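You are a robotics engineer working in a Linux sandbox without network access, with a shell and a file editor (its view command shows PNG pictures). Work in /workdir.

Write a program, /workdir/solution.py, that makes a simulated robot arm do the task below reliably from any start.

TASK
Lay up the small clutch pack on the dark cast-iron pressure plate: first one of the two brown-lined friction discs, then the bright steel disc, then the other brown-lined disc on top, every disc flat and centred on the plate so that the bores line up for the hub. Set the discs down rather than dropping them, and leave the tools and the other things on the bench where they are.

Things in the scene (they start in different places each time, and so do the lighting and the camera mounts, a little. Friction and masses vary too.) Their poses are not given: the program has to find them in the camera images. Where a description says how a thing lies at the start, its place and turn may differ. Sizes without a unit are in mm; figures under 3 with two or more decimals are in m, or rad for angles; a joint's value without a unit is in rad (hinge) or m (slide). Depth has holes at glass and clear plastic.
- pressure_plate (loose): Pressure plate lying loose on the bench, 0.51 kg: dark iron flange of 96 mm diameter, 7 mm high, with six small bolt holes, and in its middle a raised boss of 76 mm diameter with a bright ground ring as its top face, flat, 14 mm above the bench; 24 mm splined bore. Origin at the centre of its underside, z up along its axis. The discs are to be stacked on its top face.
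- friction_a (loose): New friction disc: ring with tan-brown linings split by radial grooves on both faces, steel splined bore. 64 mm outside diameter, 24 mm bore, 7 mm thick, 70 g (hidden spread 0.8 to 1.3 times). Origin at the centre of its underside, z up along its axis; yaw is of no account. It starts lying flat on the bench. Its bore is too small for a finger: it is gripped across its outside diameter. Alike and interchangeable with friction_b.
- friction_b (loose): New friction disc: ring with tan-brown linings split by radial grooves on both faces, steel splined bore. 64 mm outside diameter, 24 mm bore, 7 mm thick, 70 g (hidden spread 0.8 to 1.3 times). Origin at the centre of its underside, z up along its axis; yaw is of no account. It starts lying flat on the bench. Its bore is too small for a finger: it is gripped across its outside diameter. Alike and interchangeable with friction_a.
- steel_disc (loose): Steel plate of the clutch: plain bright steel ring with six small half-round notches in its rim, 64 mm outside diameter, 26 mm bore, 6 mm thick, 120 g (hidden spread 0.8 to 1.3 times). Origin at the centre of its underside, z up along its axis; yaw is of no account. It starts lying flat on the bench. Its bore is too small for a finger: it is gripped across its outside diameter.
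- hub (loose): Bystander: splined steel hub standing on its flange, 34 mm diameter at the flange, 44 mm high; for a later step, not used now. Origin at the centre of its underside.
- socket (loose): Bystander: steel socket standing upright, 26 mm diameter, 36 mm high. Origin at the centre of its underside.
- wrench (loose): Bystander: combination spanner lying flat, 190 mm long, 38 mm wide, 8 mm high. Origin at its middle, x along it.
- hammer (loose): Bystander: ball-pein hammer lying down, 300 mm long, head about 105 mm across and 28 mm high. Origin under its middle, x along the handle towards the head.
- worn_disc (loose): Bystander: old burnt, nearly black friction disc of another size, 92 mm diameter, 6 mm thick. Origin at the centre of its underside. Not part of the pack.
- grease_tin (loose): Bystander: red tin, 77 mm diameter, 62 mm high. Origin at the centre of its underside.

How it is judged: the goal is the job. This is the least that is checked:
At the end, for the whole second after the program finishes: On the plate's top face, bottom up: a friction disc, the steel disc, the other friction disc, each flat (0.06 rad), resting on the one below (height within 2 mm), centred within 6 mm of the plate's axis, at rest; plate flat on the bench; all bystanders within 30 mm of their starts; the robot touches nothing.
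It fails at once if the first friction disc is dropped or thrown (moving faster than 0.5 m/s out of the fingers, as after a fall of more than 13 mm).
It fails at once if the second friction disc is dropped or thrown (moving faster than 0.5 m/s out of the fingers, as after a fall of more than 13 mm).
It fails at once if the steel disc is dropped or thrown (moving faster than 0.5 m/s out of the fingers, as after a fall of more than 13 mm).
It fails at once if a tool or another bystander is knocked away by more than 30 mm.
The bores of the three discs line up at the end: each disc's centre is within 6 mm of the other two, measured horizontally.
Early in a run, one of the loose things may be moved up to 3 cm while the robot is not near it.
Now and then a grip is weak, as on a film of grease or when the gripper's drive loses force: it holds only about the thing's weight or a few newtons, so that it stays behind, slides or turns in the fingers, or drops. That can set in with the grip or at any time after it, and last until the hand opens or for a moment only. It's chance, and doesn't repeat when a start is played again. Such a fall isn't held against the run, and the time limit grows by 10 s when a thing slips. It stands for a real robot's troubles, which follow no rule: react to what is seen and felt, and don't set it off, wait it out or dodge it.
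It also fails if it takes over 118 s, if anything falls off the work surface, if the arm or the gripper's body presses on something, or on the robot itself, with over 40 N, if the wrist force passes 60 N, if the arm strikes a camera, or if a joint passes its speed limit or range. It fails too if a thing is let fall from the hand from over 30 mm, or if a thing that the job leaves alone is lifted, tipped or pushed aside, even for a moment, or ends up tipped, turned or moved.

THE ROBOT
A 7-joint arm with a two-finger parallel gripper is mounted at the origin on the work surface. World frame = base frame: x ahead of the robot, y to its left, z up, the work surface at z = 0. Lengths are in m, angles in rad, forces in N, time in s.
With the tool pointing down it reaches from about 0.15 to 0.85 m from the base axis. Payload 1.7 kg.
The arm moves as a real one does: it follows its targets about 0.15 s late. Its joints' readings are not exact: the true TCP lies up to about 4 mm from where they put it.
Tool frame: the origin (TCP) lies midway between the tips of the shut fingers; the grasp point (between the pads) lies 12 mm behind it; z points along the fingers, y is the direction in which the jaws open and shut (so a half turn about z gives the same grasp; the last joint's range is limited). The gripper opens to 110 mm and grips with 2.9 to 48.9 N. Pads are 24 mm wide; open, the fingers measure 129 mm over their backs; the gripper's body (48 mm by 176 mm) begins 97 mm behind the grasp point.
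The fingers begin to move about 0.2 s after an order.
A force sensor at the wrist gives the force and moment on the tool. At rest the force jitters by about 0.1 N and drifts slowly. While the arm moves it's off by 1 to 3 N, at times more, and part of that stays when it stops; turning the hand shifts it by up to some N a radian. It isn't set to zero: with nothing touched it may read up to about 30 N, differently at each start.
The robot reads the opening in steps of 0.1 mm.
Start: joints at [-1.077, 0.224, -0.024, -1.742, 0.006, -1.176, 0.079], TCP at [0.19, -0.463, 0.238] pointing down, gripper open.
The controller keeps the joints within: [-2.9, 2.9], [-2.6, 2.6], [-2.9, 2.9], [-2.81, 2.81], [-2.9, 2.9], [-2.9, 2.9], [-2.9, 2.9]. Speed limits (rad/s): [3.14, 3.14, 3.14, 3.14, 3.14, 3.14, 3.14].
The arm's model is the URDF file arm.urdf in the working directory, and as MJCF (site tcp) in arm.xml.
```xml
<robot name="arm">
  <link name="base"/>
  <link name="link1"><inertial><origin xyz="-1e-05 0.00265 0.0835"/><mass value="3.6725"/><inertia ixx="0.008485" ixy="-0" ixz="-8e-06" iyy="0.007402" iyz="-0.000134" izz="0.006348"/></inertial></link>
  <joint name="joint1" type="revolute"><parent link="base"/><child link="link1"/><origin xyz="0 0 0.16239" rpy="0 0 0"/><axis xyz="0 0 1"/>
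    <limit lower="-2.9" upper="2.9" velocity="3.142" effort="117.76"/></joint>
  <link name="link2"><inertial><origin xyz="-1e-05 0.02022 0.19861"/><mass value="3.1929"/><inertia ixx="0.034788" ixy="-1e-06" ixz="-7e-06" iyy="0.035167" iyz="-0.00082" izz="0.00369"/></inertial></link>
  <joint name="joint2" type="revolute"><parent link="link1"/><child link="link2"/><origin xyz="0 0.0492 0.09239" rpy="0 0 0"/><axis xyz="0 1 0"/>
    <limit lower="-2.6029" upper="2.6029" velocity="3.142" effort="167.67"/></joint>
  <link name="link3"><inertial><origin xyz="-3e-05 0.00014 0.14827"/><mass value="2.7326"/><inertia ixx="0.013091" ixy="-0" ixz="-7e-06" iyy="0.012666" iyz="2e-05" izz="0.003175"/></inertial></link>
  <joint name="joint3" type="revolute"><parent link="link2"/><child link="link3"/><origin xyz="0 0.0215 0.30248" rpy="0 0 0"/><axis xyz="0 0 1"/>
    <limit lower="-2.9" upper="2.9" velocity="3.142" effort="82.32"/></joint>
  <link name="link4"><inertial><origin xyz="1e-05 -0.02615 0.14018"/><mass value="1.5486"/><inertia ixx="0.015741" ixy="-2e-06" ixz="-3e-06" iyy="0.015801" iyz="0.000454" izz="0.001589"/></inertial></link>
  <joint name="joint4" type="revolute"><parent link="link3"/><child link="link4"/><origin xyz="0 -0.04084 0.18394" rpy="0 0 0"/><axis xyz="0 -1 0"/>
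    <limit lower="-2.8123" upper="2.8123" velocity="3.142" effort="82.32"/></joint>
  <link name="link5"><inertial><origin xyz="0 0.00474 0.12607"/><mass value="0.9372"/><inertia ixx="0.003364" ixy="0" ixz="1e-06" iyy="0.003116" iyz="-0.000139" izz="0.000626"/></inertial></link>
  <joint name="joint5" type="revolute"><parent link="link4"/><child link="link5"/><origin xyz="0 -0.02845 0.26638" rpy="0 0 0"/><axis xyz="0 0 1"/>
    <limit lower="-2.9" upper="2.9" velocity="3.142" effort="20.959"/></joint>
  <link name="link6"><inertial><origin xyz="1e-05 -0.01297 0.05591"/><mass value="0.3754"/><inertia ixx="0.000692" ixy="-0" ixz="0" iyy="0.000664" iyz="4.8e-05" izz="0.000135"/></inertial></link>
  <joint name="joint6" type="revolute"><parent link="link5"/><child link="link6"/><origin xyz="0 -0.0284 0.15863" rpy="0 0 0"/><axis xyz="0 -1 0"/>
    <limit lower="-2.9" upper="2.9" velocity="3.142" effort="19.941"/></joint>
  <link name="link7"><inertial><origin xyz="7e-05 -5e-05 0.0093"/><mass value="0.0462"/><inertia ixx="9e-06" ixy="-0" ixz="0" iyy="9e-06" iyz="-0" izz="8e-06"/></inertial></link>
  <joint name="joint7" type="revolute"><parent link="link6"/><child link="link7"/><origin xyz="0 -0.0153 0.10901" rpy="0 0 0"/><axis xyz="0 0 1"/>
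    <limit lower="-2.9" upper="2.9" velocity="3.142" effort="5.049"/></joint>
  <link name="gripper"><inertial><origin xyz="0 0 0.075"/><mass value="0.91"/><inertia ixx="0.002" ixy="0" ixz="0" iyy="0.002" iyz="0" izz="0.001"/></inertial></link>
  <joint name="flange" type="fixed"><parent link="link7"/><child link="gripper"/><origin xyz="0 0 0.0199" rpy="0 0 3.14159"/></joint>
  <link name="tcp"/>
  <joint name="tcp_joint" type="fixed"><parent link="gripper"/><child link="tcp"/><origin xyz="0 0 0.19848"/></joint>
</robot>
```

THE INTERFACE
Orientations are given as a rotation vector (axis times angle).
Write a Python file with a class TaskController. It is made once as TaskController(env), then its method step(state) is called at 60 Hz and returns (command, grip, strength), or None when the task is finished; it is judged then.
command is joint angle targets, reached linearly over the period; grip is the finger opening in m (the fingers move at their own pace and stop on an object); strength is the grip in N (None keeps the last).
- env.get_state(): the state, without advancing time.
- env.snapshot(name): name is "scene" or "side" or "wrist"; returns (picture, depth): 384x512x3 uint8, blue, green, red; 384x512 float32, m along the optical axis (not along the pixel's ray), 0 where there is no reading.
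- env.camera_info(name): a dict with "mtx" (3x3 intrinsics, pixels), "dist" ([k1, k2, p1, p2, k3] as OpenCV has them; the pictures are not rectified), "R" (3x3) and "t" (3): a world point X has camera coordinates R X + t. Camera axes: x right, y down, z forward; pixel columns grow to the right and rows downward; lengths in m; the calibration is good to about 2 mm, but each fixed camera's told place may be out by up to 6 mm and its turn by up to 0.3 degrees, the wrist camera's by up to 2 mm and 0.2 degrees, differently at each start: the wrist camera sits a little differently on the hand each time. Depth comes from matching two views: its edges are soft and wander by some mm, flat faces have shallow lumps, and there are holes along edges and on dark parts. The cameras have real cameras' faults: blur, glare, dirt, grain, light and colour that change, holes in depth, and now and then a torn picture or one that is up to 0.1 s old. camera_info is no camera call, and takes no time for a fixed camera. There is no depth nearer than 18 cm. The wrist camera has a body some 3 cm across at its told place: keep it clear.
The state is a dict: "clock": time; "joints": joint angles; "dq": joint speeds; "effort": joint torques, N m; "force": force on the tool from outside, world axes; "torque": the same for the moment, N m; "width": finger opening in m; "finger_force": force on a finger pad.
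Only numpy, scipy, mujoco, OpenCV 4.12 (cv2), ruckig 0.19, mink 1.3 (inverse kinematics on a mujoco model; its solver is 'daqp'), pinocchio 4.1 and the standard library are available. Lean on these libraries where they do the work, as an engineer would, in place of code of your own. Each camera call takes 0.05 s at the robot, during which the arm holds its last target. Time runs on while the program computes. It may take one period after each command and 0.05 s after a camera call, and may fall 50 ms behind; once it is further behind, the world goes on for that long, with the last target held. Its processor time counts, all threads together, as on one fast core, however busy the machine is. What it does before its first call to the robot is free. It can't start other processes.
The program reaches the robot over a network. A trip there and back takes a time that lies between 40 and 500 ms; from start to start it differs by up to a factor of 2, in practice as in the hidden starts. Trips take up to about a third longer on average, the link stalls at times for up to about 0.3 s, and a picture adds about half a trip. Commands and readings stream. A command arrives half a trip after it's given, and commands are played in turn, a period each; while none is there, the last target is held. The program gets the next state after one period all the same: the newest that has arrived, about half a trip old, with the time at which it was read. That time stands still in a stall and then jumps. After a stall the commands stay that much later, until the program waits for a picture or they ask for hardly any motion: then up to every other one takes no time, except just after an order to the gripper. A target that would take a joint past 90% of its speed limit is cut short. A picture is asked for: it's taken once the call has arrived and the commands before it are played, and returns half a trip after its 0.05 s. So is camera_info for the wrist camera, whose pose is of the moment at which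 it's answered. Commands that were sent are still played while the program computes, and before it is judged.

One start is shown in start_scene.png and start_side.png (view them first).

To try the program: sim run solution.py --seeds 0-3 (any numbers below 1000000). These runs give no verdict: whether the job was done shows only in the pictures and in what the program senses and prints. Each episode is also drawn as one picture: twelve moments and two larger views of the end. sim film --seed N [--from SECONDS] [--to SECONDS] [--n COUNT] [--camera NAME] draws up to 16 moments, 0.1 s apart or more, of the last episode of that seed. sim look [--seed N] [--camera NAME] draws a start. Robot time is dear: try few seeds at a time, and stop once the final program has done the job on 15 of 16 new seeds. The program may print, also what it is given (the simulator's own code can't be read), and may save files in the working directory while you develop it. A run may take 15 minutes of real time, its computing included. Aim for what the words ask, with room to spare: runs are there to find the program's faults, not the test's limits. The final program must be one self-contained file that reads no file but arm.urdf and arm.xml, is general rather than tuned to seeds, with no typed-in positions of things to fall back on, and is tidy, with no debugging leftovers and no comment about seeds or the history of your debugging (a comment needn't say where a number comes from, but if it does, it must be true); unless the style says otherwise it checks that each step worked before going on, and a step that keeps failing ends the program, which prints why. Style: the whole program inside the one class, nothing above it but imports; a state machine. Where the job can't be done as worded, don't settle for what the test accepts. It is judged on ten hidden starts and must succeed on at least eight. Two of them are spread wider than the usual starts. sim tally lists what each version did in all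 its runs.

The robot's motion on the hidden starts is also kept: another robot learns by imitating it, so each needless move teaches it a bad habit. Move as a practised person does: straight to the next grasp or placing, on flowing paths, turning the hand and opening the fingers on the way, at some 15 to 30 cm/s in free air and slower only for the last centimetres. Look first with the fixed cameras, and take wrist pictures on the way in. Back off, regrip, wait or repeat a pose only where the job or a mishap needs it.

```bash
cd /workdir; ls -la; cat arm.xml; sim --help
```

View /workdir/start_scene.png

View /workdir/start_side.png

```text
total 504
drwxr-xr-x  3 agent agent   4096 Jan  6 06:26 .
drwxr-xr-x 23 root  root    4096 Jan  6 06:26 ..
-rw-r--r--  1 agent agent   3458 Jan  1  1970 arm.urdf
-rw-r--r--  1 agent agent   2395 Jan  1  1970 arm.xml
drwxr-xr-x  2 agent agent   4096 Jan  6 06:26 pics
-rw-r--r--  1 agent agent 233905 Jan  1  1970 start_scene.png
-rw-r--r--  1 agent agent 255870 Jan  1  1970 start_side.png
<mujoco model="arm">
  <compiler angle="radian" eulerseq="XYZ"/>
  <worldbody>
    <body name="link1" pos="0 0 0.16239" euler="0 0 0">
      <joint name="joint1" axis="0 0 1" range="-2.9 2.9" armature="2.64"/>
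      <inertial pos="-1e-05 0.00265 0.0835" mass="3.6725" fullinertia="0.008485 0.007402 0.006348 -0 -8e-06 -0.000134"/>
      <body name="link2" pos="0 0.0492 0.09239" euler="0 0 0">
        <joint name="joint2" axis="0 1 0" range="-2.6029 2.6029" armature="4.38"/>
        <inertial pos="-1e-05 0.02022 0.19861" mass="3.1929" fullinertia="0.034788 0.035167 0.00369 -1e-06 -7e-06 -0.00082"/>
        <body name="link3" pos="0 0.0215 0.30248" euler="0 0 0">
          <joint name="joint3" axis="0 0 1" range="-2.9 2.9" armature="1.52"/>
          <inertial pos="-3e-05 0.00014 0.14827" mass="2.7326" fullinertia="0.013091 0.012666 0.003175 -0 -7e-06 2e-05"/>
          <body name="link4" pos="0 -0.04084 0.18394" euler="0 0 0">
            <joint name="joint4" axis="0 -1 0" range="-2.8123 2.8123" armature="1.52"/>
            <inertial pos="1e-05 -0.02615 0.14018" mass="1.5486" fullinertia="0.015741 0.015801 0.001589 -2e-06 -3e-06 0.000454"/>
            <body name="link5" pos="0 -0.02845 0.26638" euler="0 0 0">
              <joint name="joint5" axis="0 0 1" range="-2.9 2.9" armature="0.167"/>
              <inertial pos="0 0.00474 0.12607" mass="0.9372" fullinertia="0.003364 0.003116 0.000626 0 1e-06 -0.000139"/>
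              <body name="link6" pos="0 -0.0284 0.15863" euler="0 0 0">
                <joint name="joint6" axis="0 -1 0" range="-2.9 2.9" armature="0.166"/>
                <inertial pos="1e-05 -0.01297 0.05591" mass="0.3754" fullinertia="0.000692 0.000664 0.000135 -0 0 4.8e-05"/>
                <body name="link7" pos="0 -0.0153 0.10901" euler="0 0 0">
                  <joint name="joint7" axis="0 0 1" range="-2.9 2.9" armature="0.00955"/>
                  <inertial pos="7e-05 -5e-05 0.0093" mass="0.0462" fullinertia="9e-06 9e-06 8e-06 -0 0 -0"/>
                  <body name="gripper" pos="0 0 0.0199" euler="0 0 3.14159">
                    <inertial pos="0 0 0.075" mass="0.91" diaginertia="0.002 0.002 0.001"/>
                    <site name="tcp" pos="0 0 0.19848"/>
                  </body>
                </body>
              </body>
            </body>
          </body>
        </body>
      </body>
    </body>
  </worldbody>
</mujoco>usage: sim [-h] {run,look,film,tally} ...

positional arguments:
  {run,look,film,tally}

options:
  -h, --help            show this help message and exit
```

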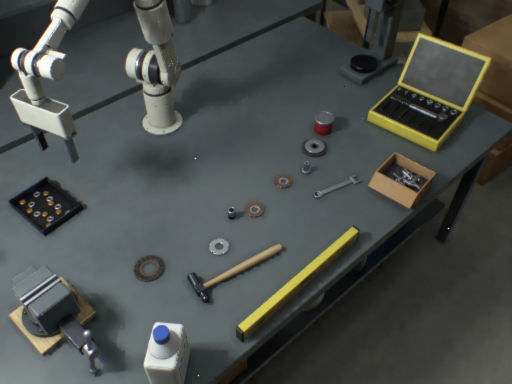

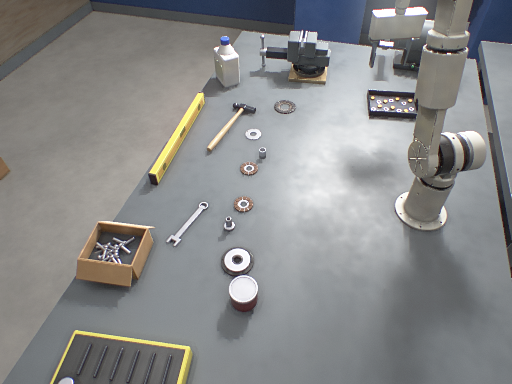

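```bash
cd /workdir; for c in run look film tally; do sim $c --help; done; ls pics; nproc; python3 -c "import cv2,mink,ruckig,matplotlib;print('ok')"; for s in 1 2 3; do sim look --seed $s; done; sim look --seed 1 --camera wrist
```

```text
usage: sim run [-h] [--seeds SEEDS] [--film] program

positional arguments:
  program

options:
  -h, --help     show this help message and exit
  --seeds SEEDS
  --film
usage: sim look [-h] [--seed SEED] [--camera CAMERA]

options:
  -h, --help       show this help message and exit
  --seed SEED
  --camera CAMERA
usage: sim film [-h] [--seed SEED] [--from START] [--to STOP] [--n N]
                [--camera CAMERA]

options:
  -h, --help       show this help message and exit
  --seed SEED
  --from START
  --to STOP
  --n N
  --camera CAMERA
usage: sim tally [-h] [program]

positional arguments:
  program

options:
  -h, --help  show this help message and exit
4
picture: /workdir/pics/look_1.png
picture: /workdir/pics/look_2.png
picture: /workdir/pics/look_3.png
picture: /workdir/pics/look_4.png
Traceback (most recent call last):
  File "<string>", line 1, in <module>
    import cv2,mink,ruckig,matplotlib;print('ok')
    ^^^^^^^^^^^^^^^^^^^^^^^^^^^^^^^^^
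ModuleNotFoundError: No module named 'matplotlib'
```

View /workdir/pics/look_1.png

View /workdir/pics/look_2.png

View /workdir/pics/look_4.png

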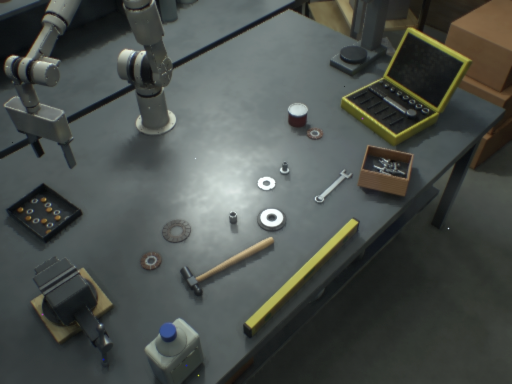

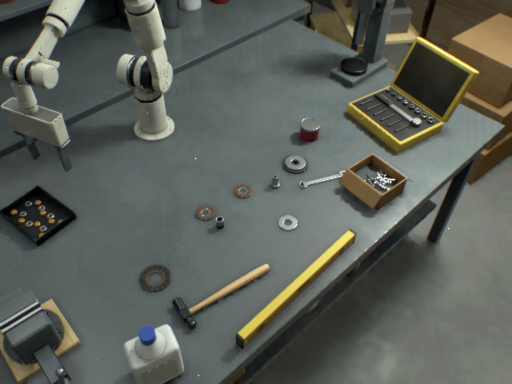

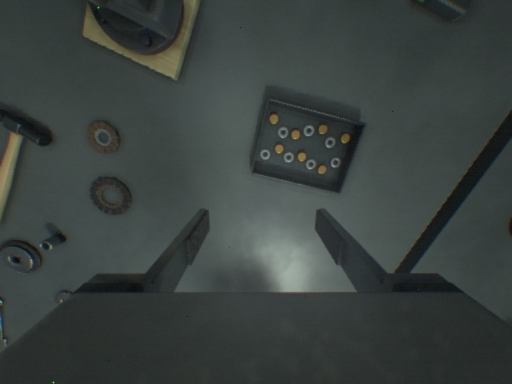

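```bash
cd /workdir; mkdir -p data dev; cat > dev/grab.py <<'E'
import numpy as np, pickle, time, os
class TaskController:
    def __init__(s, env):
        s.env=env; d={}
        d['state']=env.get_state()
        for n in ('scene','side','wrist'):
            d[n]=[]
            for k in range(2):
                t0=env.get_state()['clock']
                d[n].append(env.snapshot(n))
                print(n,t0,env.get_state()['clock'])
            d[n+'_info']=env.camera_info(n)
            print(env.get_state()['clock'])
        k=len([f for f in os.listdir('/workdir/data') if f.startswith('g')])
        pickle.dump(d,open('/workdir/data/g_%d.pkl'%(time.time_ns()//1000%10**10),'wb'))
        np.set_printoptions(precision=4,suppress=True)
        print(d['state']); 
        for n in ('scene','side','wrist'): print(n,d[n+'_info'])
    def step(s,st): return None
E
sim run dev/grab.py --seeds 0-1; ls data
```

```text
seed 0: ran (3.76 s)
  peaks (forces smoothed over 0.04 s; joint_speed as a share of its limit): {'wrist_N': 0.01, 'joint_speed': 0.0}
  printed:
    scene 0.0 0.2667
    scene 0.2667 0.6417
    0.6417
    side 0.6417 1.025
    side 1.025 1.3917
    1.3917
    wrist 1.3917 1.7667
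    wrist 1.7667 2.1417
    2.3583
    {'clock': 0.0, 'joints': array([-1.0773,  0.2243, -0.0238, -1.743 ,  0.0058, -1.1758,  0.0793]), 'dq': array([-0.0022, -0.0009, -0.0018, -0.0001,  0.0007,  0.0037,  0.0004]), 'effort': array([ -0.0095, -18.4618,  -0.7314,  10.4174,  -0.477 ,   0.022 ,
             0.0093]), 'force': array([  8.2031,  15.9063, -26.6519]), 'torque': array([ 0.5126, -0.029 ,  0.1373]), 'finger_force': 0.0, 'width': 0.110334}
    scene {'mtx': array([[488.384 ,   0.    , 255.1587],
           [  0.    , 488.16  , 190.4653],
           [  0.    ,   0.    ,   1.    ]]), 'dist': array([0., 0., 0., 0., 0.]), 'R': array([[ 0.681 ,  0.7323,  0.0046],
           [ 0.5323, -0.4907, -0.6898],
           [-0.5029,  0.4722, -0.724 ]]), 't': array([-0.3759, -0.258 ,  1.9799])}
    side {'mtx': array([[391.672,   0.   , 253.028],
           [  0.   , 391.672, 173.652],
           [  0.   ,   0.   ,   1.   ]]), 'dist': array([0., 0., 0., 0., 0.]), 'R': array([[-0.9552, -0.2961, -0.0029],
           [-0.2129,  0.6936, -0.6882],
           [ 0.2058, -0.6567, -0.7255]]), 't': array([0.5277, 0.1298, 1.2978])}
    wrist {'mtx': array([[186.0217,   0.    , 257.6825],
           [  0.    , 185.8636, 188.5836],
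           [  0.    ,   0.    ,   1.    ]]), 'dist': array([0., 0., 0., 0., 0.]), 'R': array([[-0.9251, -0.3797, -0.0003],
           [-0.3645,  0.8879,  0.2806],
           [-0.1063,  0.2597, -0.9598]]), 't': array([0.0065, 0.4429, 0.5635])}
seed 1: ran (3.84 s)
  peaks (forces smoothed over 0.04 s; joint_speed as a share of its limit): {'wrist_N': 0.01, 'joint_speed': 0.0}
  printed:
    scene 0.0 0.2833
    scene 0.2833 0.6667
    0.6667
    side 0.6667 1.0583
    side 1.0583 1.4417
    1.4417
    wrist 1.4417 1.8167
    wrist 1.8167 2.2
    2.4333
    {'clock': 0.0, 'joints': array([-1.0773,  0.2243, -0.0238, -1.743 ,  0.0058, -1.1757,  0.0792]), 'dq': array([-0.0019, -0.0001,  0.0024,  0.0018,  0.0009,  0.0021,  0.001 ]), 'effort': array([ -0.0081, -18.4516,  -0.7265,  10.4295,  -0.4679,   0.0259,
             0.0092]), 'force': array([  2.4074, -15.0641,  -6.8699]), 'torque': array([ 0.0427, -0.0152,  0.021 ]), 'finger_force': 0.0, 'width': 0.110334}
    scene {'mtx': array([[488.384 ,   0.    , 255.1587],
           [  0.    , 488.16  , 190.4653],
           [  0.    ,   0.    ,   1.    ]]), 'dist': array([0., 0., 0., 0., 0.]), 'R': array([[ 0.7004,  0.7136, -0.0124],
           [ 0.5234, -0.5254, -0.6709],
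           [-0.4853,  0.4634, -0.7415]]), 't': array([-0.3998, -0.2771,  1.9536])}
    side {'mtx': array([[391.672,   0.   , 253.028],
           [  0.   , 391.672, 173.652],
           [  0.   ,   0.   ,   1.   ]]), 'dist': array([0., 0., 0., 0., 0.]), 'R': array([[-0.9636, -0.2674, -0.0014],
           [-0.1929,  0.6985, -0.6891],
           [ 0.1852, -0.6637, -0.7247]]), 't': array([0.5172, 0.123 , 1.301 ])}
    wrist {'mtx': array([[186.0217,   0.    , 257.6825],
           [  0.    , 185.8636, 188.5836],
           [  0.    ,   0.    ,   1.    ]]), 'dist': array([0., 0., 0., 0., 0.]), 'R': array([[-0.9251, -0.3797, -0.0003],
           [-0.3645,  0.8879,  0.2806],
           [-0.1063,  0.2597, -0.9598]]), 't': array([0.0065, 0.4429, 0.5635])}
2 run
g_6848054236.pkl
g_6848563997.pkl
```

```bash
cd /workdir; cat > dev/view.py <<'E'
import pickle,glob,cv2,numpy as np,sys
def cloud(depth,info):
    K=info['mtx'];v,u=np.mgrid[:384,:512]
    P=np.stack([(u-K[0,2])/K[0,0]*depth,(v-K[1,2])/K[1,1]*depth,depth],-1)
    return (P-info['t'])@info['R']
def ortho(img,info,z=0.006,res=0.0015,x0=0.0,x1=0.95,y0=-0.7,y1=0.7,interp=cv2.INTER_CUBIC):
    xs=np.arange(x0,x1,res);ys=np.arange(y0,y1,res)
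    Y,X=np.meshgrid(ys,xs)
    P=np.stack([X,Y,np.full_like(X,z)],-1)@info['R'].T+info['t']
    K=info['mtx']
    u=(P[...,0]/P[...,2]*K[0,0]+K[0,2]).astype('f');v=(P[...,1]/P[...,2]*K[1,1]+K[1,2]).astype('f')
    return cv2.remap(img,u,v,interp)
if __name__=='__main__':
    d=pickle.load(open(sorted(glob.glob('data/g_*'))[int(sys.argv[1])],'rb'))
    rows=[]
    for n in ('scene','side'):
        im,dp=d[n][0];info=d[n+'_info']
        h=cloud(dp,info)[...,2]
        hc=cv2.applyColorMap(np.clip((h+0.015)/0.06*255,0,255).astype('u1'),cv2.COLORMAP_TURBO);hc[dp==0]=0
        rows.append(np.hstack([ortho(im,info),ortho(hc,info,interp=cv2.INTER_NEAREST)]))
    cv2.imwrite('pics/v.png',np.vstack(rows))
E
python3 dev/view.py 1
```

View /workdir/pics/v.png

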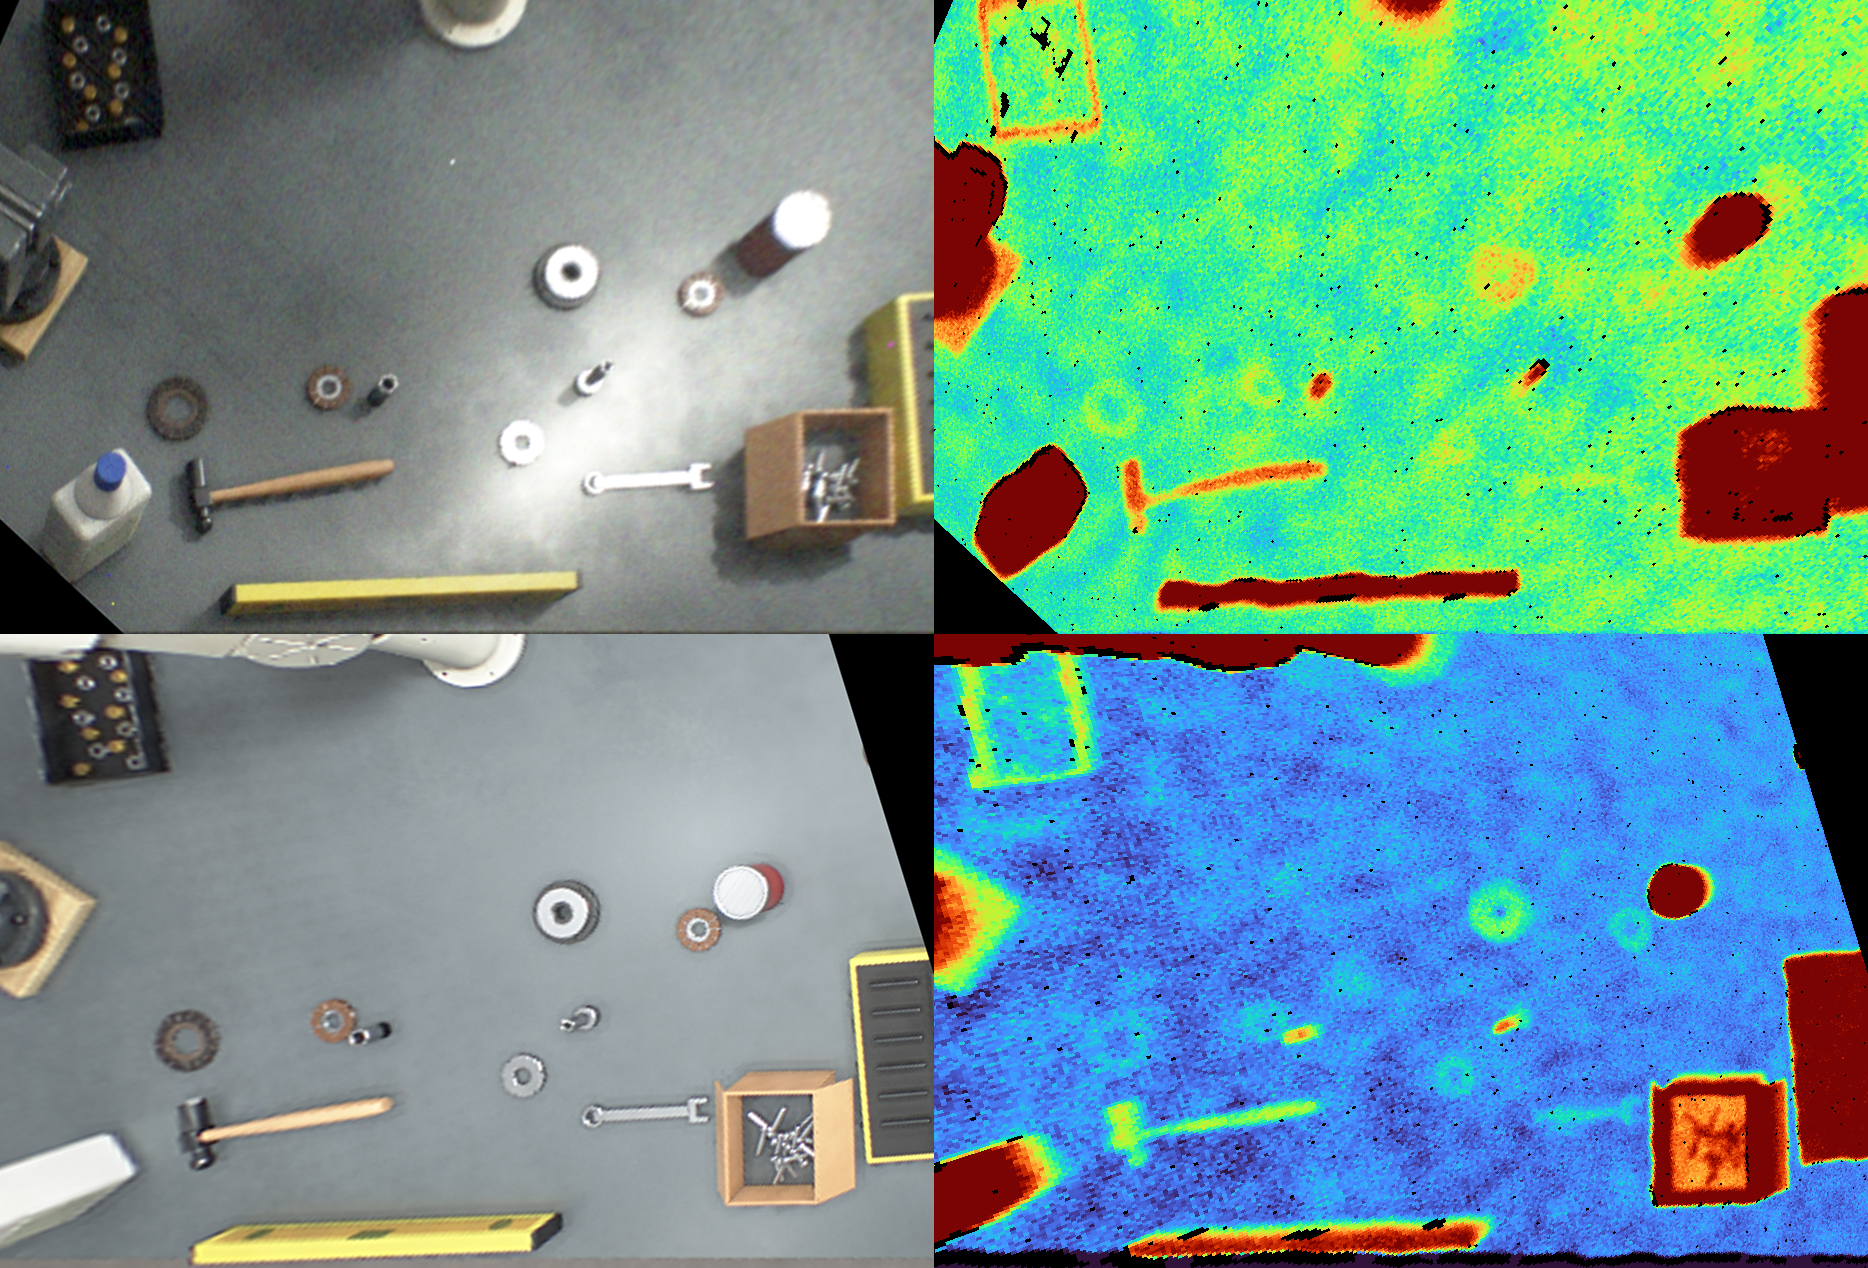

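```bash
cd /workdir; rm data/*; cat > dev/grab.py <<'E'
import numpy as np, pickle, time, os
class TaskController:
    def __init__(s, env):
        d={}
        d['state']=env.get_state()
        for n in ('scene','side'):
            d[n]=[env.snapshot(n)]
            d[n+'_info']=env.camera_info(n)
        tag='%.5f'%d['scene_info']['t'][2]
        print(tag, env.get_state()['clock'], d['scene_info']['dist'])
        pickle.dump(d,open('/workdir/data/g_%s.pkl'%tag,'wb'))
    def step(s,st): return None
E
sim run dev/grab.py --seeds 0-23 | grep -v peaks | grep -v printed | paste - - 
cat > dev/sheet.py <<'E'
import sys;sys.path.insert(0,'dev')
from view import *
fs=sorted(glob.glob('data/g_*'))
for p in range(0,len(fs),12):
    T=[]
    for f in fs[p:p+12]:
        d=pickle.load(open(f,'rb'))
        t=np.hstack([ortho(d[n][0][0],d[n+'_info'],res=0.0025,x0=0.15,x1=0.85,y0=-0.6,y1=0.6) for n in('scene','side')])
        cv2.putText(t,f[7:14],(5,15),0,0.5,(0,255,255));T.append(t)
    cv2.imwrite('pics/sheet%d.png'%(p//12),np.vstack([np.hstack(T[i:i+2]) for i in range(0,len(T),2)]))
E
python3 dev/sheet.py
```

View /workdir/pics/sheet0.png

View /workdir/pics/sheet1.png

```text
seed 0: ran (2.05 s)	    1.97992 0.6417 [0. 0. 0. 0. 0.]
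seed 1: ran (2.07 s)	    1.95356 0.6667 [0. 0. 0. 0. 0.]
seed 2: ran (2.36 s)	    1.94358 0.9 [0. 0. 0. 0. 0.]
seed 3: ran (2.58 s)	    1.95828 1.0917 [0. 0. 0. 0. 0.]
seed 4: ran (2.16 s)	    1.98343 0.7333 [0. 0. 0. 0. 0.]
seed 5: ran (2.42 s)	    1.97671 0.9417 [0. 0. 0. 0. 0.]
seed 6: ran (2.56 s)	    1.97509 1.0667 [0. 0. 0. 0. 0.]
seed 7: ran (2.63 s)	    1.94057 1.125 [0. 0. 0. 0. 0.]
seed 8: ran (2.33 s)	    1.96113 0.8833 [0. 0. 0. 0. 0.]
seed 9: ran (2.08 s)	    1.95303 0.6667 [0. 0. 0. 0. 0.]
seed 10: ran (2.37 s)	    1.96241 0.9083 [0. 0. 0. 0. 0.]
seed 11: ran (2.3 s)	    1.96186 0.85 [0. 0. 0. 0. 0.]
seed 12: ran (2.13 s)	    1.95873 0.7167 [0. 0. 0. 0. 0.]
seed 13: ran (2.48 s)	    1.93143 1.0083 [0. 0. 0. 0. 0.]
seed 14: ran (2.38 s)	    1.95282 0.9167 [0. 0. 0. 0. 0.]
seed 15: ran (2.35 s)	    1.94301 0.9 [0. 0. 0. 0. 0.]
seed 16: ran (2.03 s)	    1.94325 0.6333 [0. 0. 0. 0. 0.]
seed 17: ran (2.39 s)	    1.94444 0.9333 [0. 0. 0. 0. 0.]
seed 18: ran (2.37 s)	    1.97985 0.9083 [0. 0. 0. 0. 0.]
seed 19: ran (2.13 s)	    1.97340 0.7083 [0. 0. 0. 0. 0.]
seed 20: ran (2.18 s)	    1.93627 0.7583 [0. 0. 0. 0. 0.]
seed 21: ran (2.28 s)	    1.96081 0.8417 [0. 0. 0. 0. 0.]
seed 22: ran (2.02 s)	    1.97452 0.625 [0. 0. 0. 0. 0.]
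seed 23: ran (2.17 s)	    1.96053 0.7417 [0. 0. 0. 0. 0.]
24 run
```

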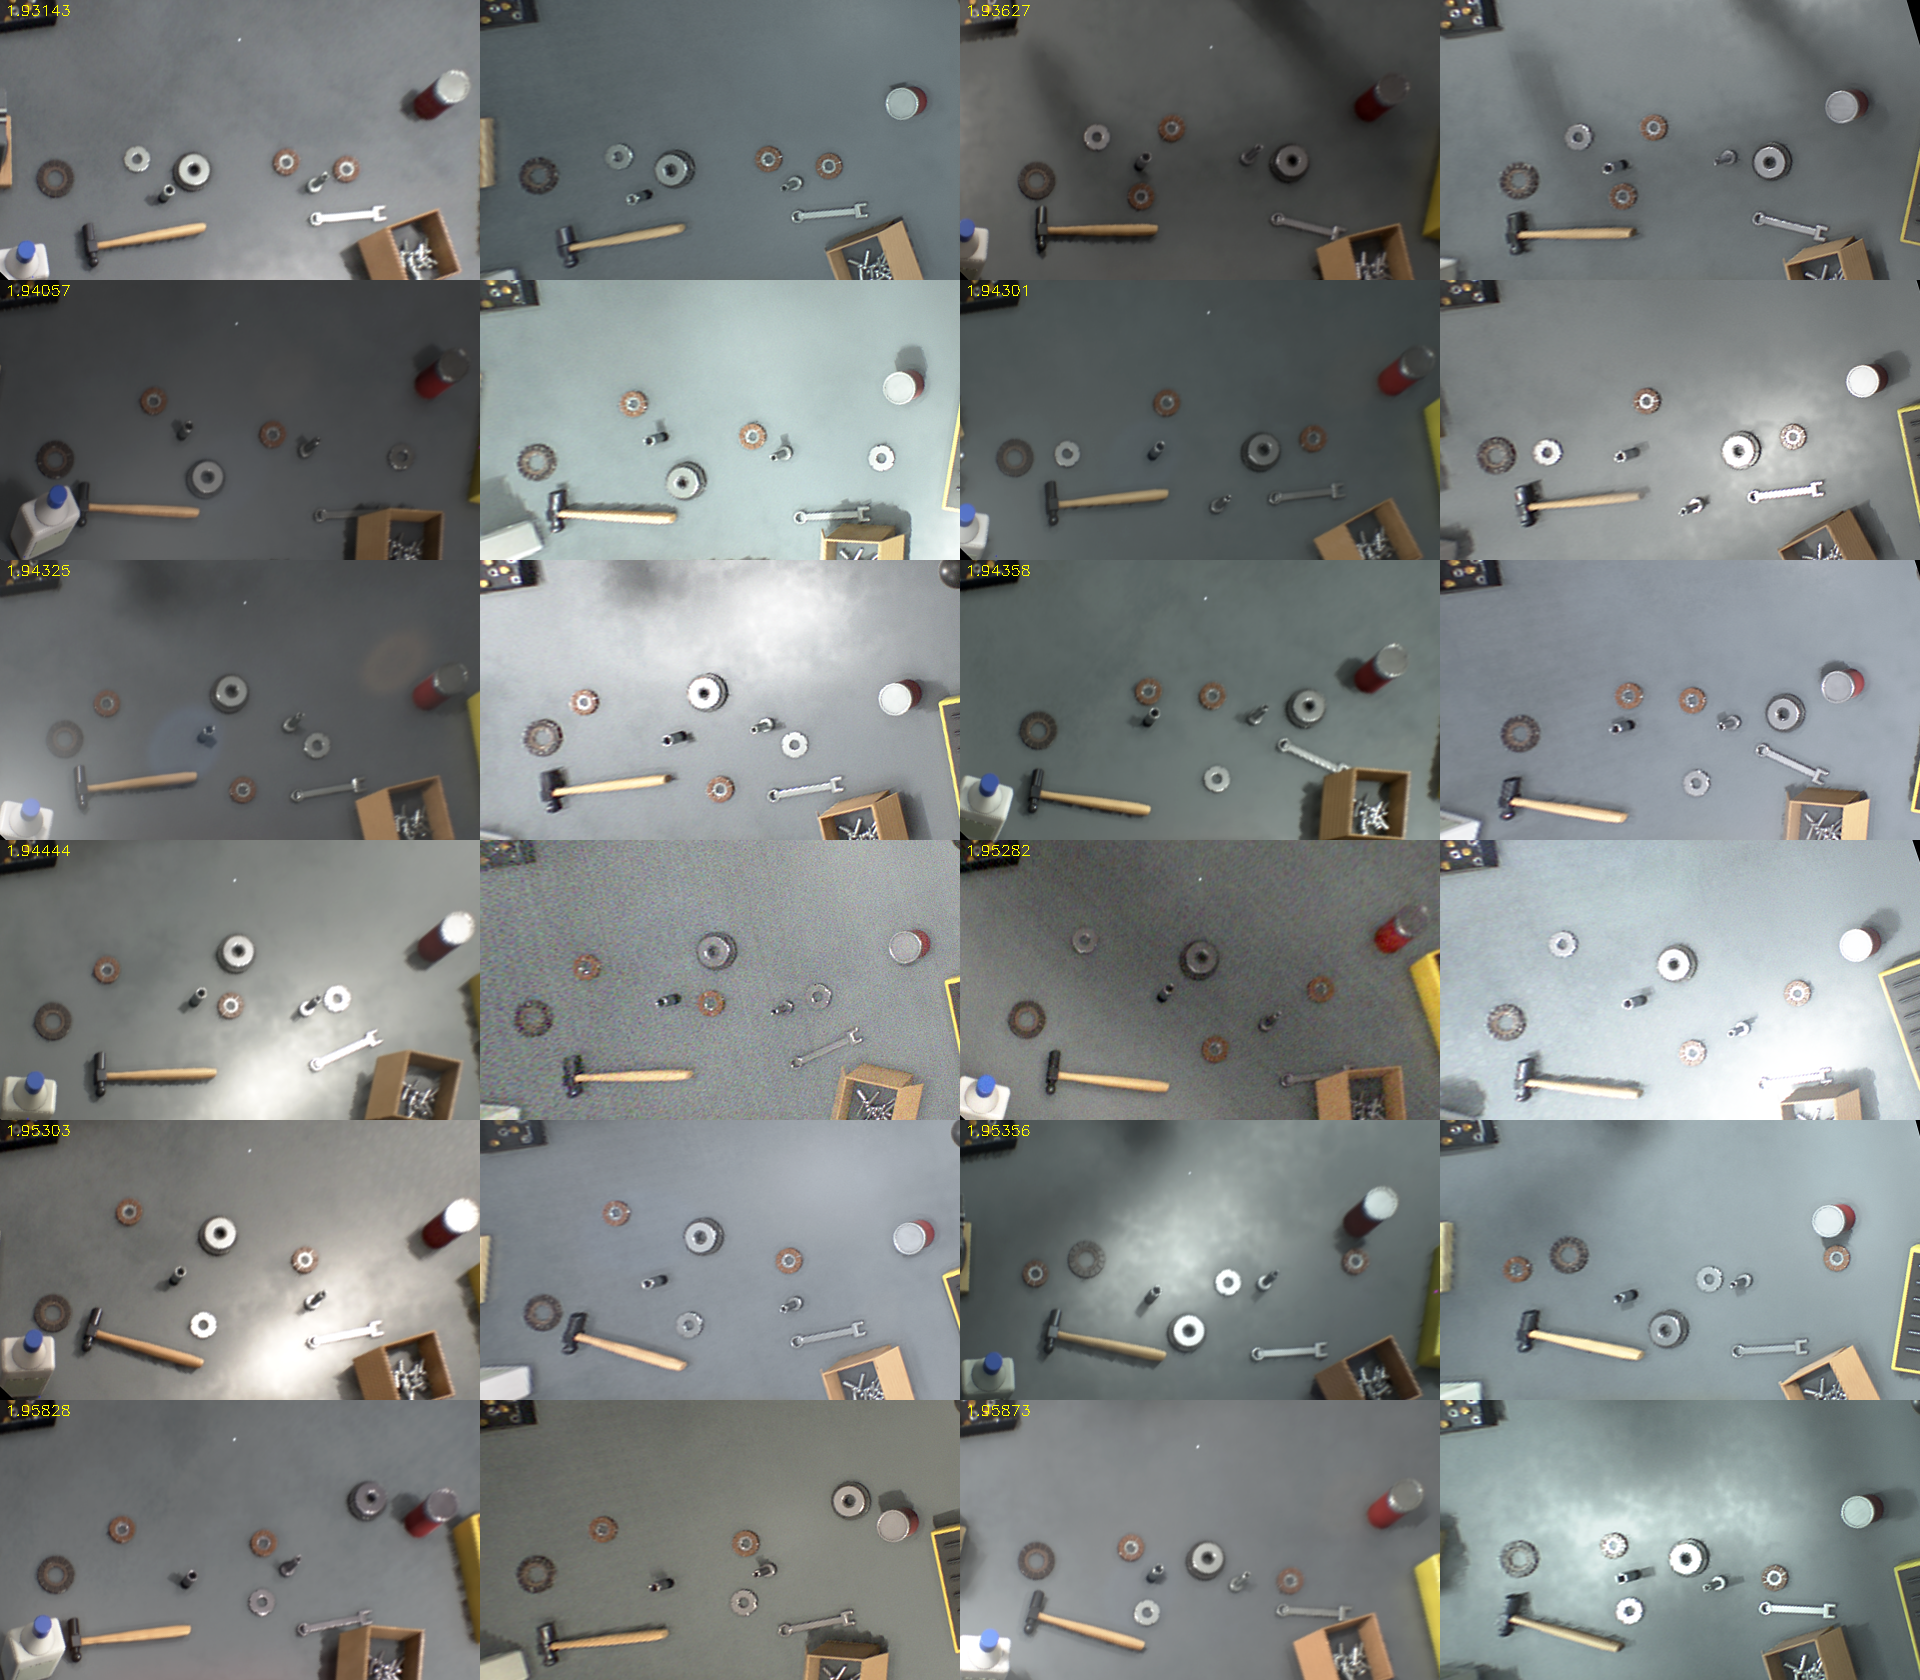

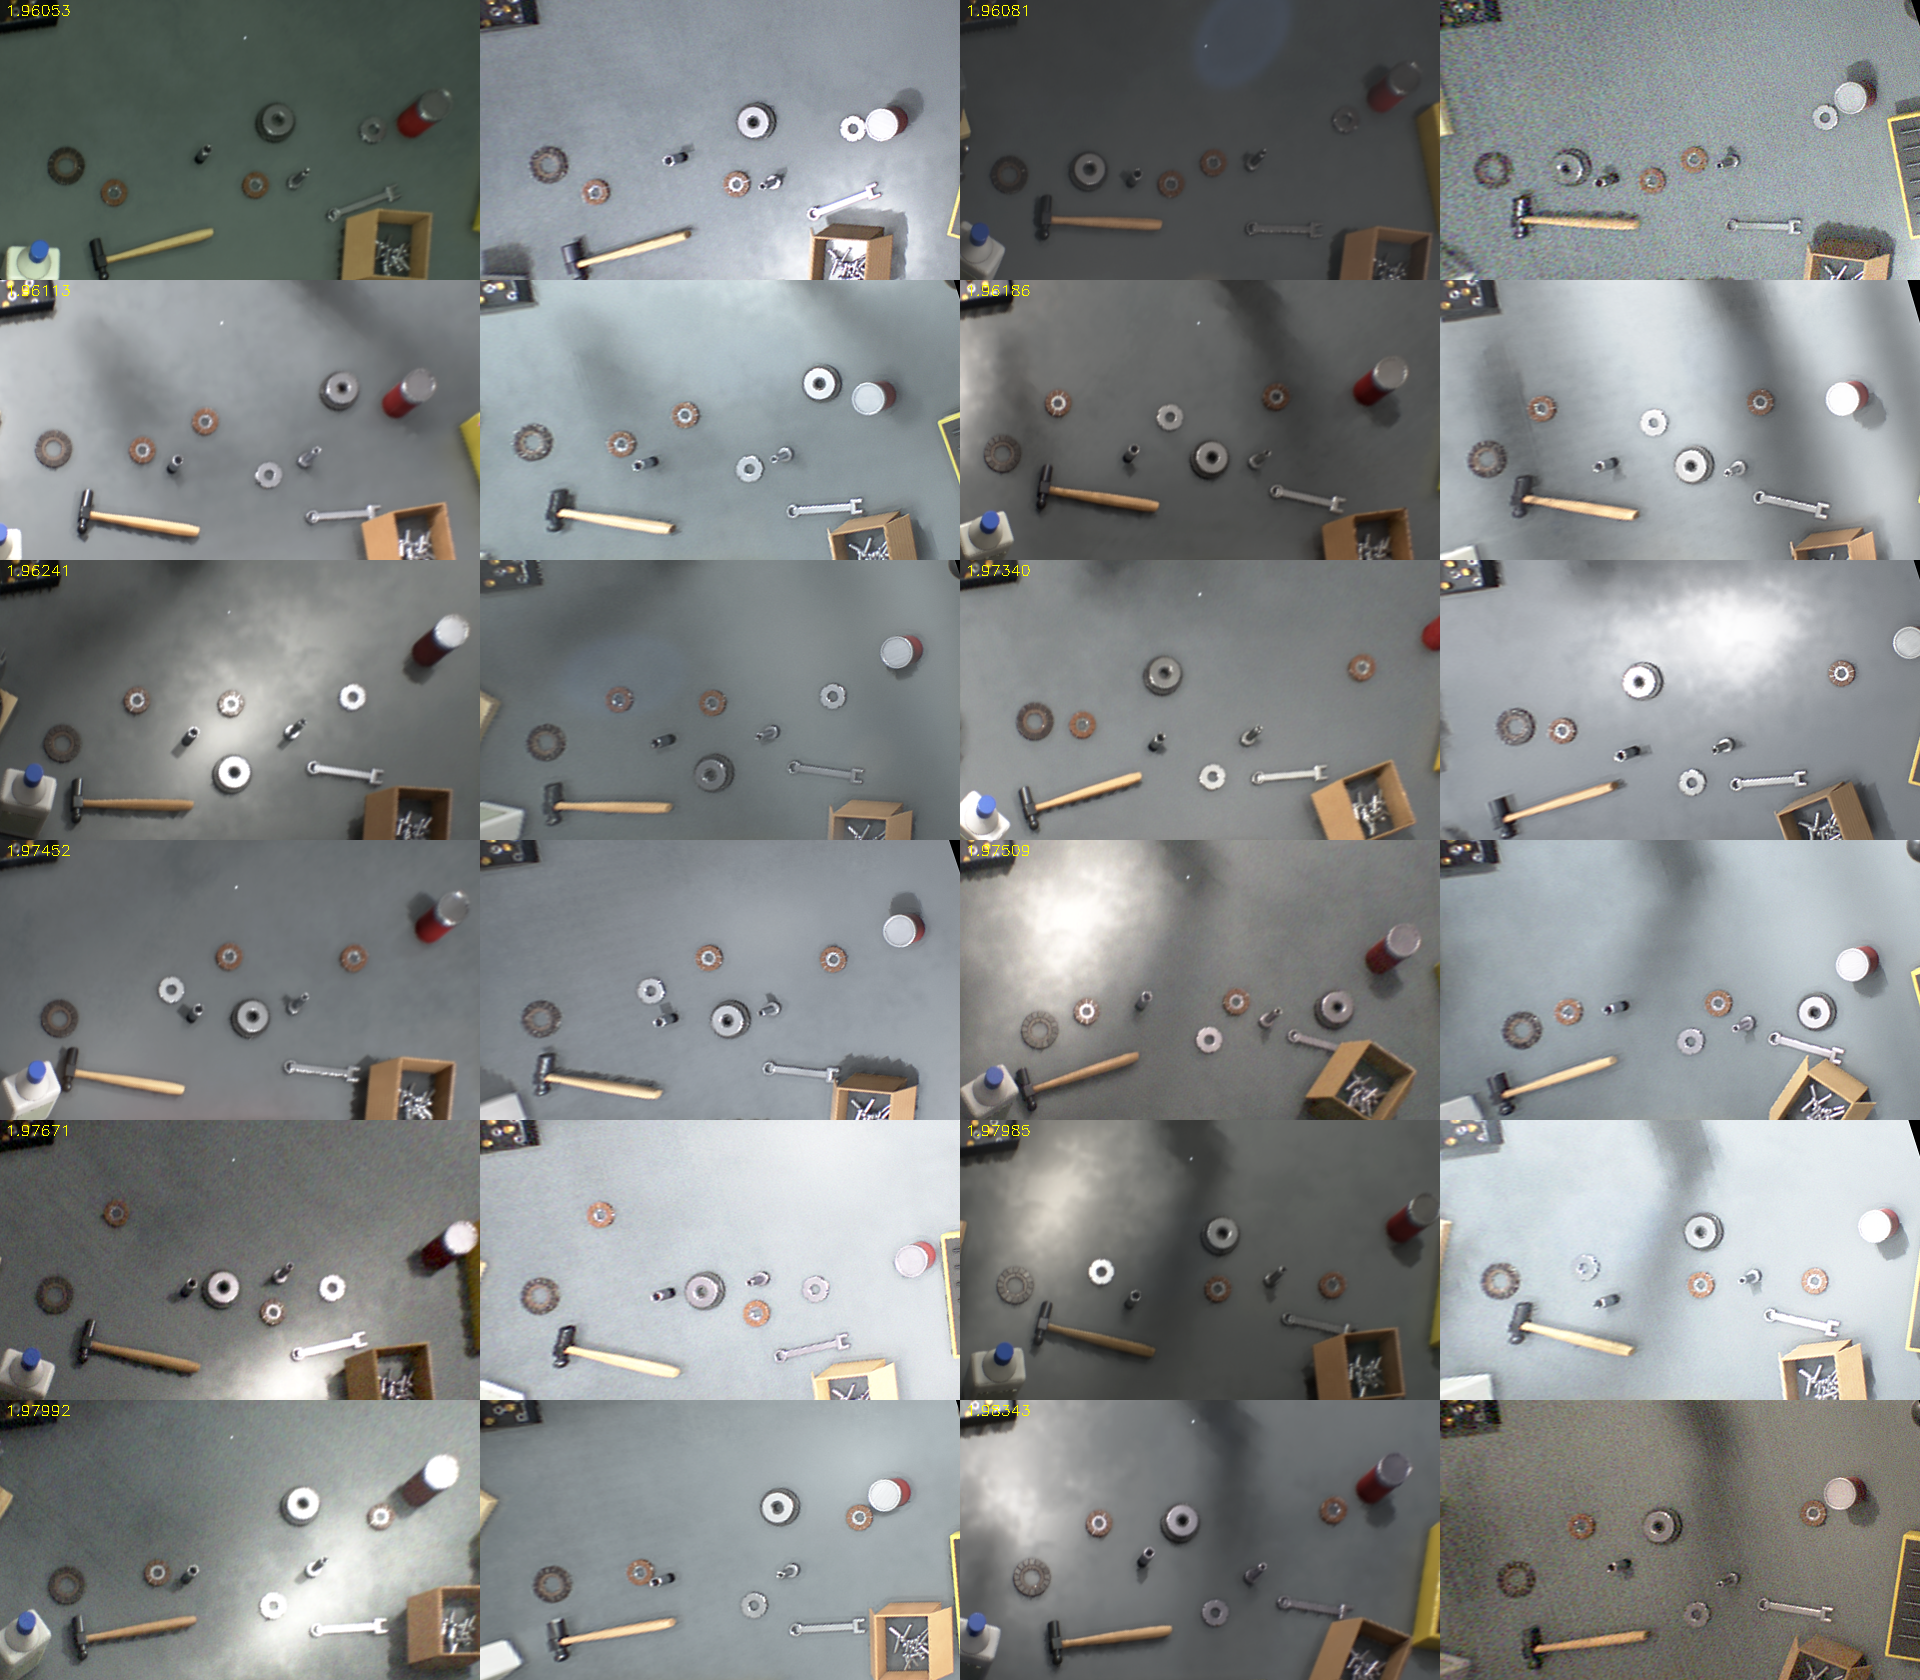

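```bash
cd /workdir; cat > dev/det.py <<'E'
import pickle,glob,cv2,numpy as np,sys,time
cv2.setNumThreads(1)
sys.path.insert(0,'dev')
from view import cloud
res=0.0025
xs=np.arange(0.12,0.86,res);ys=np.arange(-0.66,0.66,res)
def rect(img,info,z,interp=cv2.INTER_LINEAR):
    A=np.array([[0,res,xs[0]],[res,0,ys[0]],[0,0,z]])
    M=info['R']@A; M[:,2]+=info['t']
    return cv2.warpPerspective(img,info['mtx']@M,(len(ys),len(xs)),flags=interp|cv2.WARP_INVERSE_MAP,borderMode=cv2.BORDER_REPLICATE)
def edges(top):
    top=cv2.GaussianBlur(top,(0,0),0.8)
    gx=cv2.Sobel(top,cv2.CV_32F,1,0);gy=cv2.Sobel(top,cv2.CV_32F,0,1)
    one=np.ones((1,3),'f')
    xx,yy,xy=[cv2.transform(a,one) for a in (gx*gx,gy*gy,gx*gy)]
    e=xx+yy; n=e+6*np.median(e[::4,::4])+1e-9
    return (xx-yy)/n,2*xy/n
def ring(E,r):
    n=int(r/res)+3; v,u=np.mgrid[-n:n+1,-n:n+1]; rr=np.hypot(u,v)+1e-6
    w=np.exp(-0.5*((rr-r/res)/0.8)**2);w/=w.sum()
    return cv2.filter2D(E[0],-1,(w*(u*u-v*v)/rr**2).astype('f'))+cv2.filter2D(E[1],-1,(w*2*u*v/rr**2).astype('f'))
def ann(img,a,b):
    n=int(b/res)+1; v,u=np.mgrid[-n:n+1,-n:n+1]; rr=np.hypot(u,v)*res
    w=((rr>=a)&(rr<=b)).astype('f');return cv2.filter2D(img,-1,w/w.sum())
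def maps(im,dp,info):
    L=np.log(im.astype('f')+12)
    t6=rect(L,info,0.006);E6=edges(t6);E14=edges(rect(L,info,0.014))
    r32,r12=ring(E6,.032),ring(E6,.0125)
    p=(ring(E14,.038)+ring(E14,.012)+ring(E6,.048))/3
    c=t6[...,2]-t6[...,0]
    br=ann(c,.02,.029)-ann(c,.038,.05)
    return dict(disc=(r32*.6+r12*.4),plate=p,brown=br)
def peaks(m,n):
    m=m.copy();o=[]
    for k in range(n):
        i,j=np.unravel_index(m.argmax(),m.shape);o.append((i,j,m[i,j]));cv2.circle(m,(int(j),int(i)),20,-9,-1)
    return o
k=cv2.getStructuringElement(cv2.MORPH_ELLIPSE,(9,9))
for f in sorted(glob.glob('data/g_*')):
    d=pickle.load(open(f,'rb'));t=time.time()
    M=[maps(*d[n][0],d[n+'_info']) for n in('scene','side')]
    D={c:sum(cv2.dilate(m[c],k) for m in M)/2 for c in M[0]}
    print(f[7:14],'%.2f'%(time.time()-t),'P',' '.join('(%.2f %.2f) %.2f'%(xs[i],ys[j],s) for i,j,s in peaks(D['plate'],2)),'| D',' '.join('(%.2f %.2f) %.2f b%.2f p%.2f;'%(xs[i],ys[j],s,D['brown'][i,j],D['plate'][i,j]) for i,j,s in peaks(D['disc'],5)))
E
python3 dev/det.py
```

```text
1.93143 1.80 P (0.57 -0.12) 0.86 (0.57 0.27) 0.63 | D (0.54 -0.26) 0.83 b0.07 p0.41; (0.57 -0.12) 0.80 b0.05 p0.84; (0.56 0.27) 0.77 b0.36 p0.50; (0.55 0.11) 0.74 b0.39 p0.52; (0.59 -0.47) 0.64 b0.13 p0.53;
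1.93627 1.28 P (0.55 0.22) 0.88 (0.64 -0.15) 0.61 | D (0.48 -0.26) 0.90 b0.06 p0.46; (0.55 0.22) 0.79 b0.03 p0.86; (0.46 -0.07) 0.75 b0.45 p0.51; (0.63 -0.15) 0.71 b0.45 p0.54; (0.60 -0.41) 0.63 b0.12 p0.55;
1.94057 1.24 P (0.64 -0.09) 0.86 (0.45 -0.21) 0.70 | D (0.65 -0.09) 0.79 b0.05 p0.86; (0.53 0.08) 0.77 b0.40 p0.65; (0.45 -0.22) 0.76 b0.40 p0.67; (0.59 0.40) 0.72 b0.08 p0.54; (0.60 -0.46) 0.65 b0.12 p0.58;
1.94301 1.75 P (0.57 0.15) 0.87 (0.46 -0.08) 0.68 | D (0.57 -0.33) 0.91 b0.07 p0.53; (0.57 0.15) 0.78 b0.02 p0.85; (0.54 0.28) 0.73 b0.28 p0.52; (0.45 -0.09) 0.73 b0.38 p0.64; (0.59 -0.47) 0.65 b0.11 p0.55;
1.94325 1.59 P (0.48 -0.03) 0.86 (0.72 -0.00) 0.63 | D (0.60 0.19) 0.87 b0.04 p0.46; (0.48 -0.03) 0.79 b0.02 p0.86; (0.50 -0.34) 0.72 b0.29 p0.51; (0.72 -0.00) 0.72 b0.34 p0.61; (0.59 -0.44) 0.54 b0.08 p0.51;
1.94358 1.23 P (0.52 0.26) 0.86 (0.48 -0.13) 0.68 | D (0.70 0.04) 0.84 b0.06 p0.59; (0.53 0.26) 0.76 b0.05 p0.86; (0.49 0.03) 0.74 b0.46 p0.66; (0.48 -0.13) 0.71 b0.45 p0.64; (0.57 -0.40) 0.71 b0.13 p0.56;
1.94444 1.23 P (0.43 -0.01) 0.72 (0.60 -0.47) 0.50 | D (0.42 -0.01) 0.66 b0.03 p0.68; (0.54 0.24) 0.63 b0.03 p0.27; (0.55 -0.02) 0.57 b0.32 p0.28; (0.46 -0.33) 0.51 b0.40 p0.32; (0.59 -0.47) 0.47 b0.13 p0.46;
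1.95282 1.44 P (0.45 -0.01) 0.77 (0.60 -0.43) 0.47 | D (0.40 -0.30) 0.65 b0.06 p0.35; (0.45 -0.01) 0.61 b0.04 p0.77; (0.53 0.30) 0.57 b0.35 p0.42; (0.67 0.03) 0.56 b0.34 p0.41; (0.60 -0.44) 0.43 b0.13 p0.47;
1.95303 1.42 P (0.44 -0.05) 0.86 (0.50 0.17) 0.60 | D (0.43 -0.05) 0.84 b0.03 p0.85; (0.66 -0.09) 0.82 b0.01 p0.40; (0.37 -0.27) 0.71 b0.37 p0.33; (0.49 0.17) 0.71 b0.30 p0.44; (0.63 -0.46) 0.63 b0.13 p0.53;
1.95356 1.26 P (0.67 -0.04) 0.84 (0.53 -0.41) 0.55 | D (0.55 0.07) 0.87 b0.04 p0.47; (0.67 -0.04) 0.80 b0.02 p0.82; (0.50 0.38) 0.69 b0.30 p0.42; (0.52 -0.41) 0.68 b0.35 p0.43; (0.49 -0.28) 0.49 b0.09 p0.45;
1.95828 1.26 P (0.40 0.32) 0.79 (0.47 -0.29) 0.61 | D (0.65 0.06) 0.75 b0.06 p0.47; (0.50 0.06) 0.75 b0.43 p0.53; (0.47 -0.30) 0.71 b0.45 p0.50; (0.39 0.32) 0.70 b0.05 p0.77; (0.58 -0.46) 0.63 b0.13 p0.49;
1.95873 1.16 P (0.54 0.01) 0.86 (0.60 0.23) 0.58 | D (0.67 -0.14) 0.90 b0.08 p0.44; (0.54 0.01) 0.81 b0.05 p0.82; (0.59 0.22) 0.75 b0.27 p0.40; (0.55 -0.41) 0.68 b0.10 p0.56; (0.51 -0.17) 0.67 b0.20 p0.34;
1.96053 1.44 P (0.45 0.09) 0.85 (0.61 0.04) 0.63 | D (0.60 0.03) 0.75 b0.44 p0.56; (0.45 0.08) 0.74 b0.03 p0.84; (0.63 -0.32) 0.70 b0.48 p0.49; (0.46 0.33) 0.68 b0.07 p0.37; (0.56 -0.44) 0.64 b0.15 p0.56;
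1.96081 1.50 P (0.57 -0.28) 0.70 (0.58 -0.48) 0.48 | D (0.56 -0.28) 0.63 b0.05 p0.63; (0.55 0.03) 0.59 b0.38 p0.40; (0.60 -0.07) 0.59 b0.37 p0.38; (0.44 0.36) 0.54 b0.05 p0.28; (0.58 -0.48) 0.51 b0.10 p0.44;
1.96113 1.22 P (0.42 0.24) 0.86 (0.50 -0.09) 0.57 | D (0.63 0.07) 0.88 b0.02 p0.49; (0.41 0.25) 0.75 b0.05 p0.77; (0.50 -0.09) 0.74 b0.41 p0.55; (0.56 -0.25) 0.72 b0.38 p0.49; (0.56 -0.47) 0.61 b0.12 p0.54;
1.96186 1.20 P (0.60 0.03) 0.87 (0.45 0.19) 0.60 | D (0.50 -0.08) 0.88 b0.06 p0.44; (0.60 0.03) 0.74 b0.03 p0.85; (0.45 0.19) 0.69 b0.39 p0.55; (0.46 -0.35) 0.66 b0.36 p0.54; (0.59 -0.49) 0.53 b0.11 p0.47;
1.96241 1.09 P (0.68 -0.02) 0.83 (0.51 -0.02) 0.57 | D (0.48 0.27) 0.87 b0.02 p0.49; (0.68 -0.03) 0.71 b0.01 p0.83; (0.50 -0.03) 0.70 b0.20 p0.44; (0.49 -0.26) 0.64 b0.25 p0.37; (0.61 -0.45) 0.61 b0.11 p0.53;
1.97340 1.18 P (0.44 -0.10) 0.86 (0.42 0.40) 0.64 | D (0.70 0.03) 0.88 b0.06 p0.57; (0.57 -0.30) 0.74 b0.39 p0.54; (0.42 0.40) 0.74 b0.35 p0.64; (0.44 -0.10) 0.68 b0.04 p0.85; (0.56 -0.41) 0.62 b0.12 p0.58;
1.97452 1.33 P (0.59 0.02) 0.88 (0.45 0.28) 0.70 | D (0.52 -0.18) 0.90 b0.04 p0.55; (0.59 0.02) 0.83 b0.02 p0.88; (0.44 -0.03) 0.74 b0.42 p0.69; (0.44 0.28) 0.73 b0.43 p0.66; (0.59 -0.45) 0.60 b0.12 p0.55;
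1.97509 1.33 P (0.57 0.34) 0.85 (0.56 0.09) 0.57 | D (0.64 0.02) 0.89 b0.05 p0.48; (0.57 0.33) 0.69 b0.05 p0.85; (0.55 0.09) 0.69 b0.38 p0.51; (0.57 -0.29) 0.61 b0.26 p0.30; (0.62 -0.41) 0.47 b0.10 p0.46;
1.97671 1.27 P (0.57 -0.05) 0.81 (0.58 -0.46) 0.49 | D (0.56 0.24) 0.74 b0.03 p0.39; (0.57 -0.05) 0.72 b0.02 p0.80; (0.63 0.08) 0.60 b0.33 p0.38; (0.38 -0.31) 0.60 b0.45 p0.27; (0.58 -0.46) 0.52 b0.13 p0.48;
1.97985 1.27 P (0.43 0.05) 0.84 (0.56 0.33) 0.51 | D (0.42 0.05) 0.76 b0.03 p0.74; (0.55 0.32) 0.73 b0.34 p0.41; (0.52 -0.25) 0.71 b0.02 p0.31; (0.56 0.04) 0.69 b0.38 p0.39; (0.55 -0.46) 0.47 b0.09 p0.39;
1.97992 1.42 P (0.41 0.15) 0.84 (0.61 -0.43) 0.49 | D (0.41 0.14) 0.72 b0.03 p0.84; (0.66 0.08) 0.70 b0.02 p0.39; (0.44 0.34) 0.69 b0.27 p0.46; (0.57 -0.20) 0.65 b0.38 p0.40; (0.61 -0.43) 0.55 b0.13 p0.47;
1.98343 1.34 P (0.45 -0.05) 0.75 (0.46 -0.25) 0.43 | D (0.68 0.04) 0.68 b0.04 p0.40; (0.46 -0.05) 0.67 b0.04 p0.75; (0.42 0.33) 0.56 b0.40 p0.42; (0.45 -0.24) 0.55 b0.32 p0.33; (0.38 0.41) 0.37 b0.43 p0.35;
```

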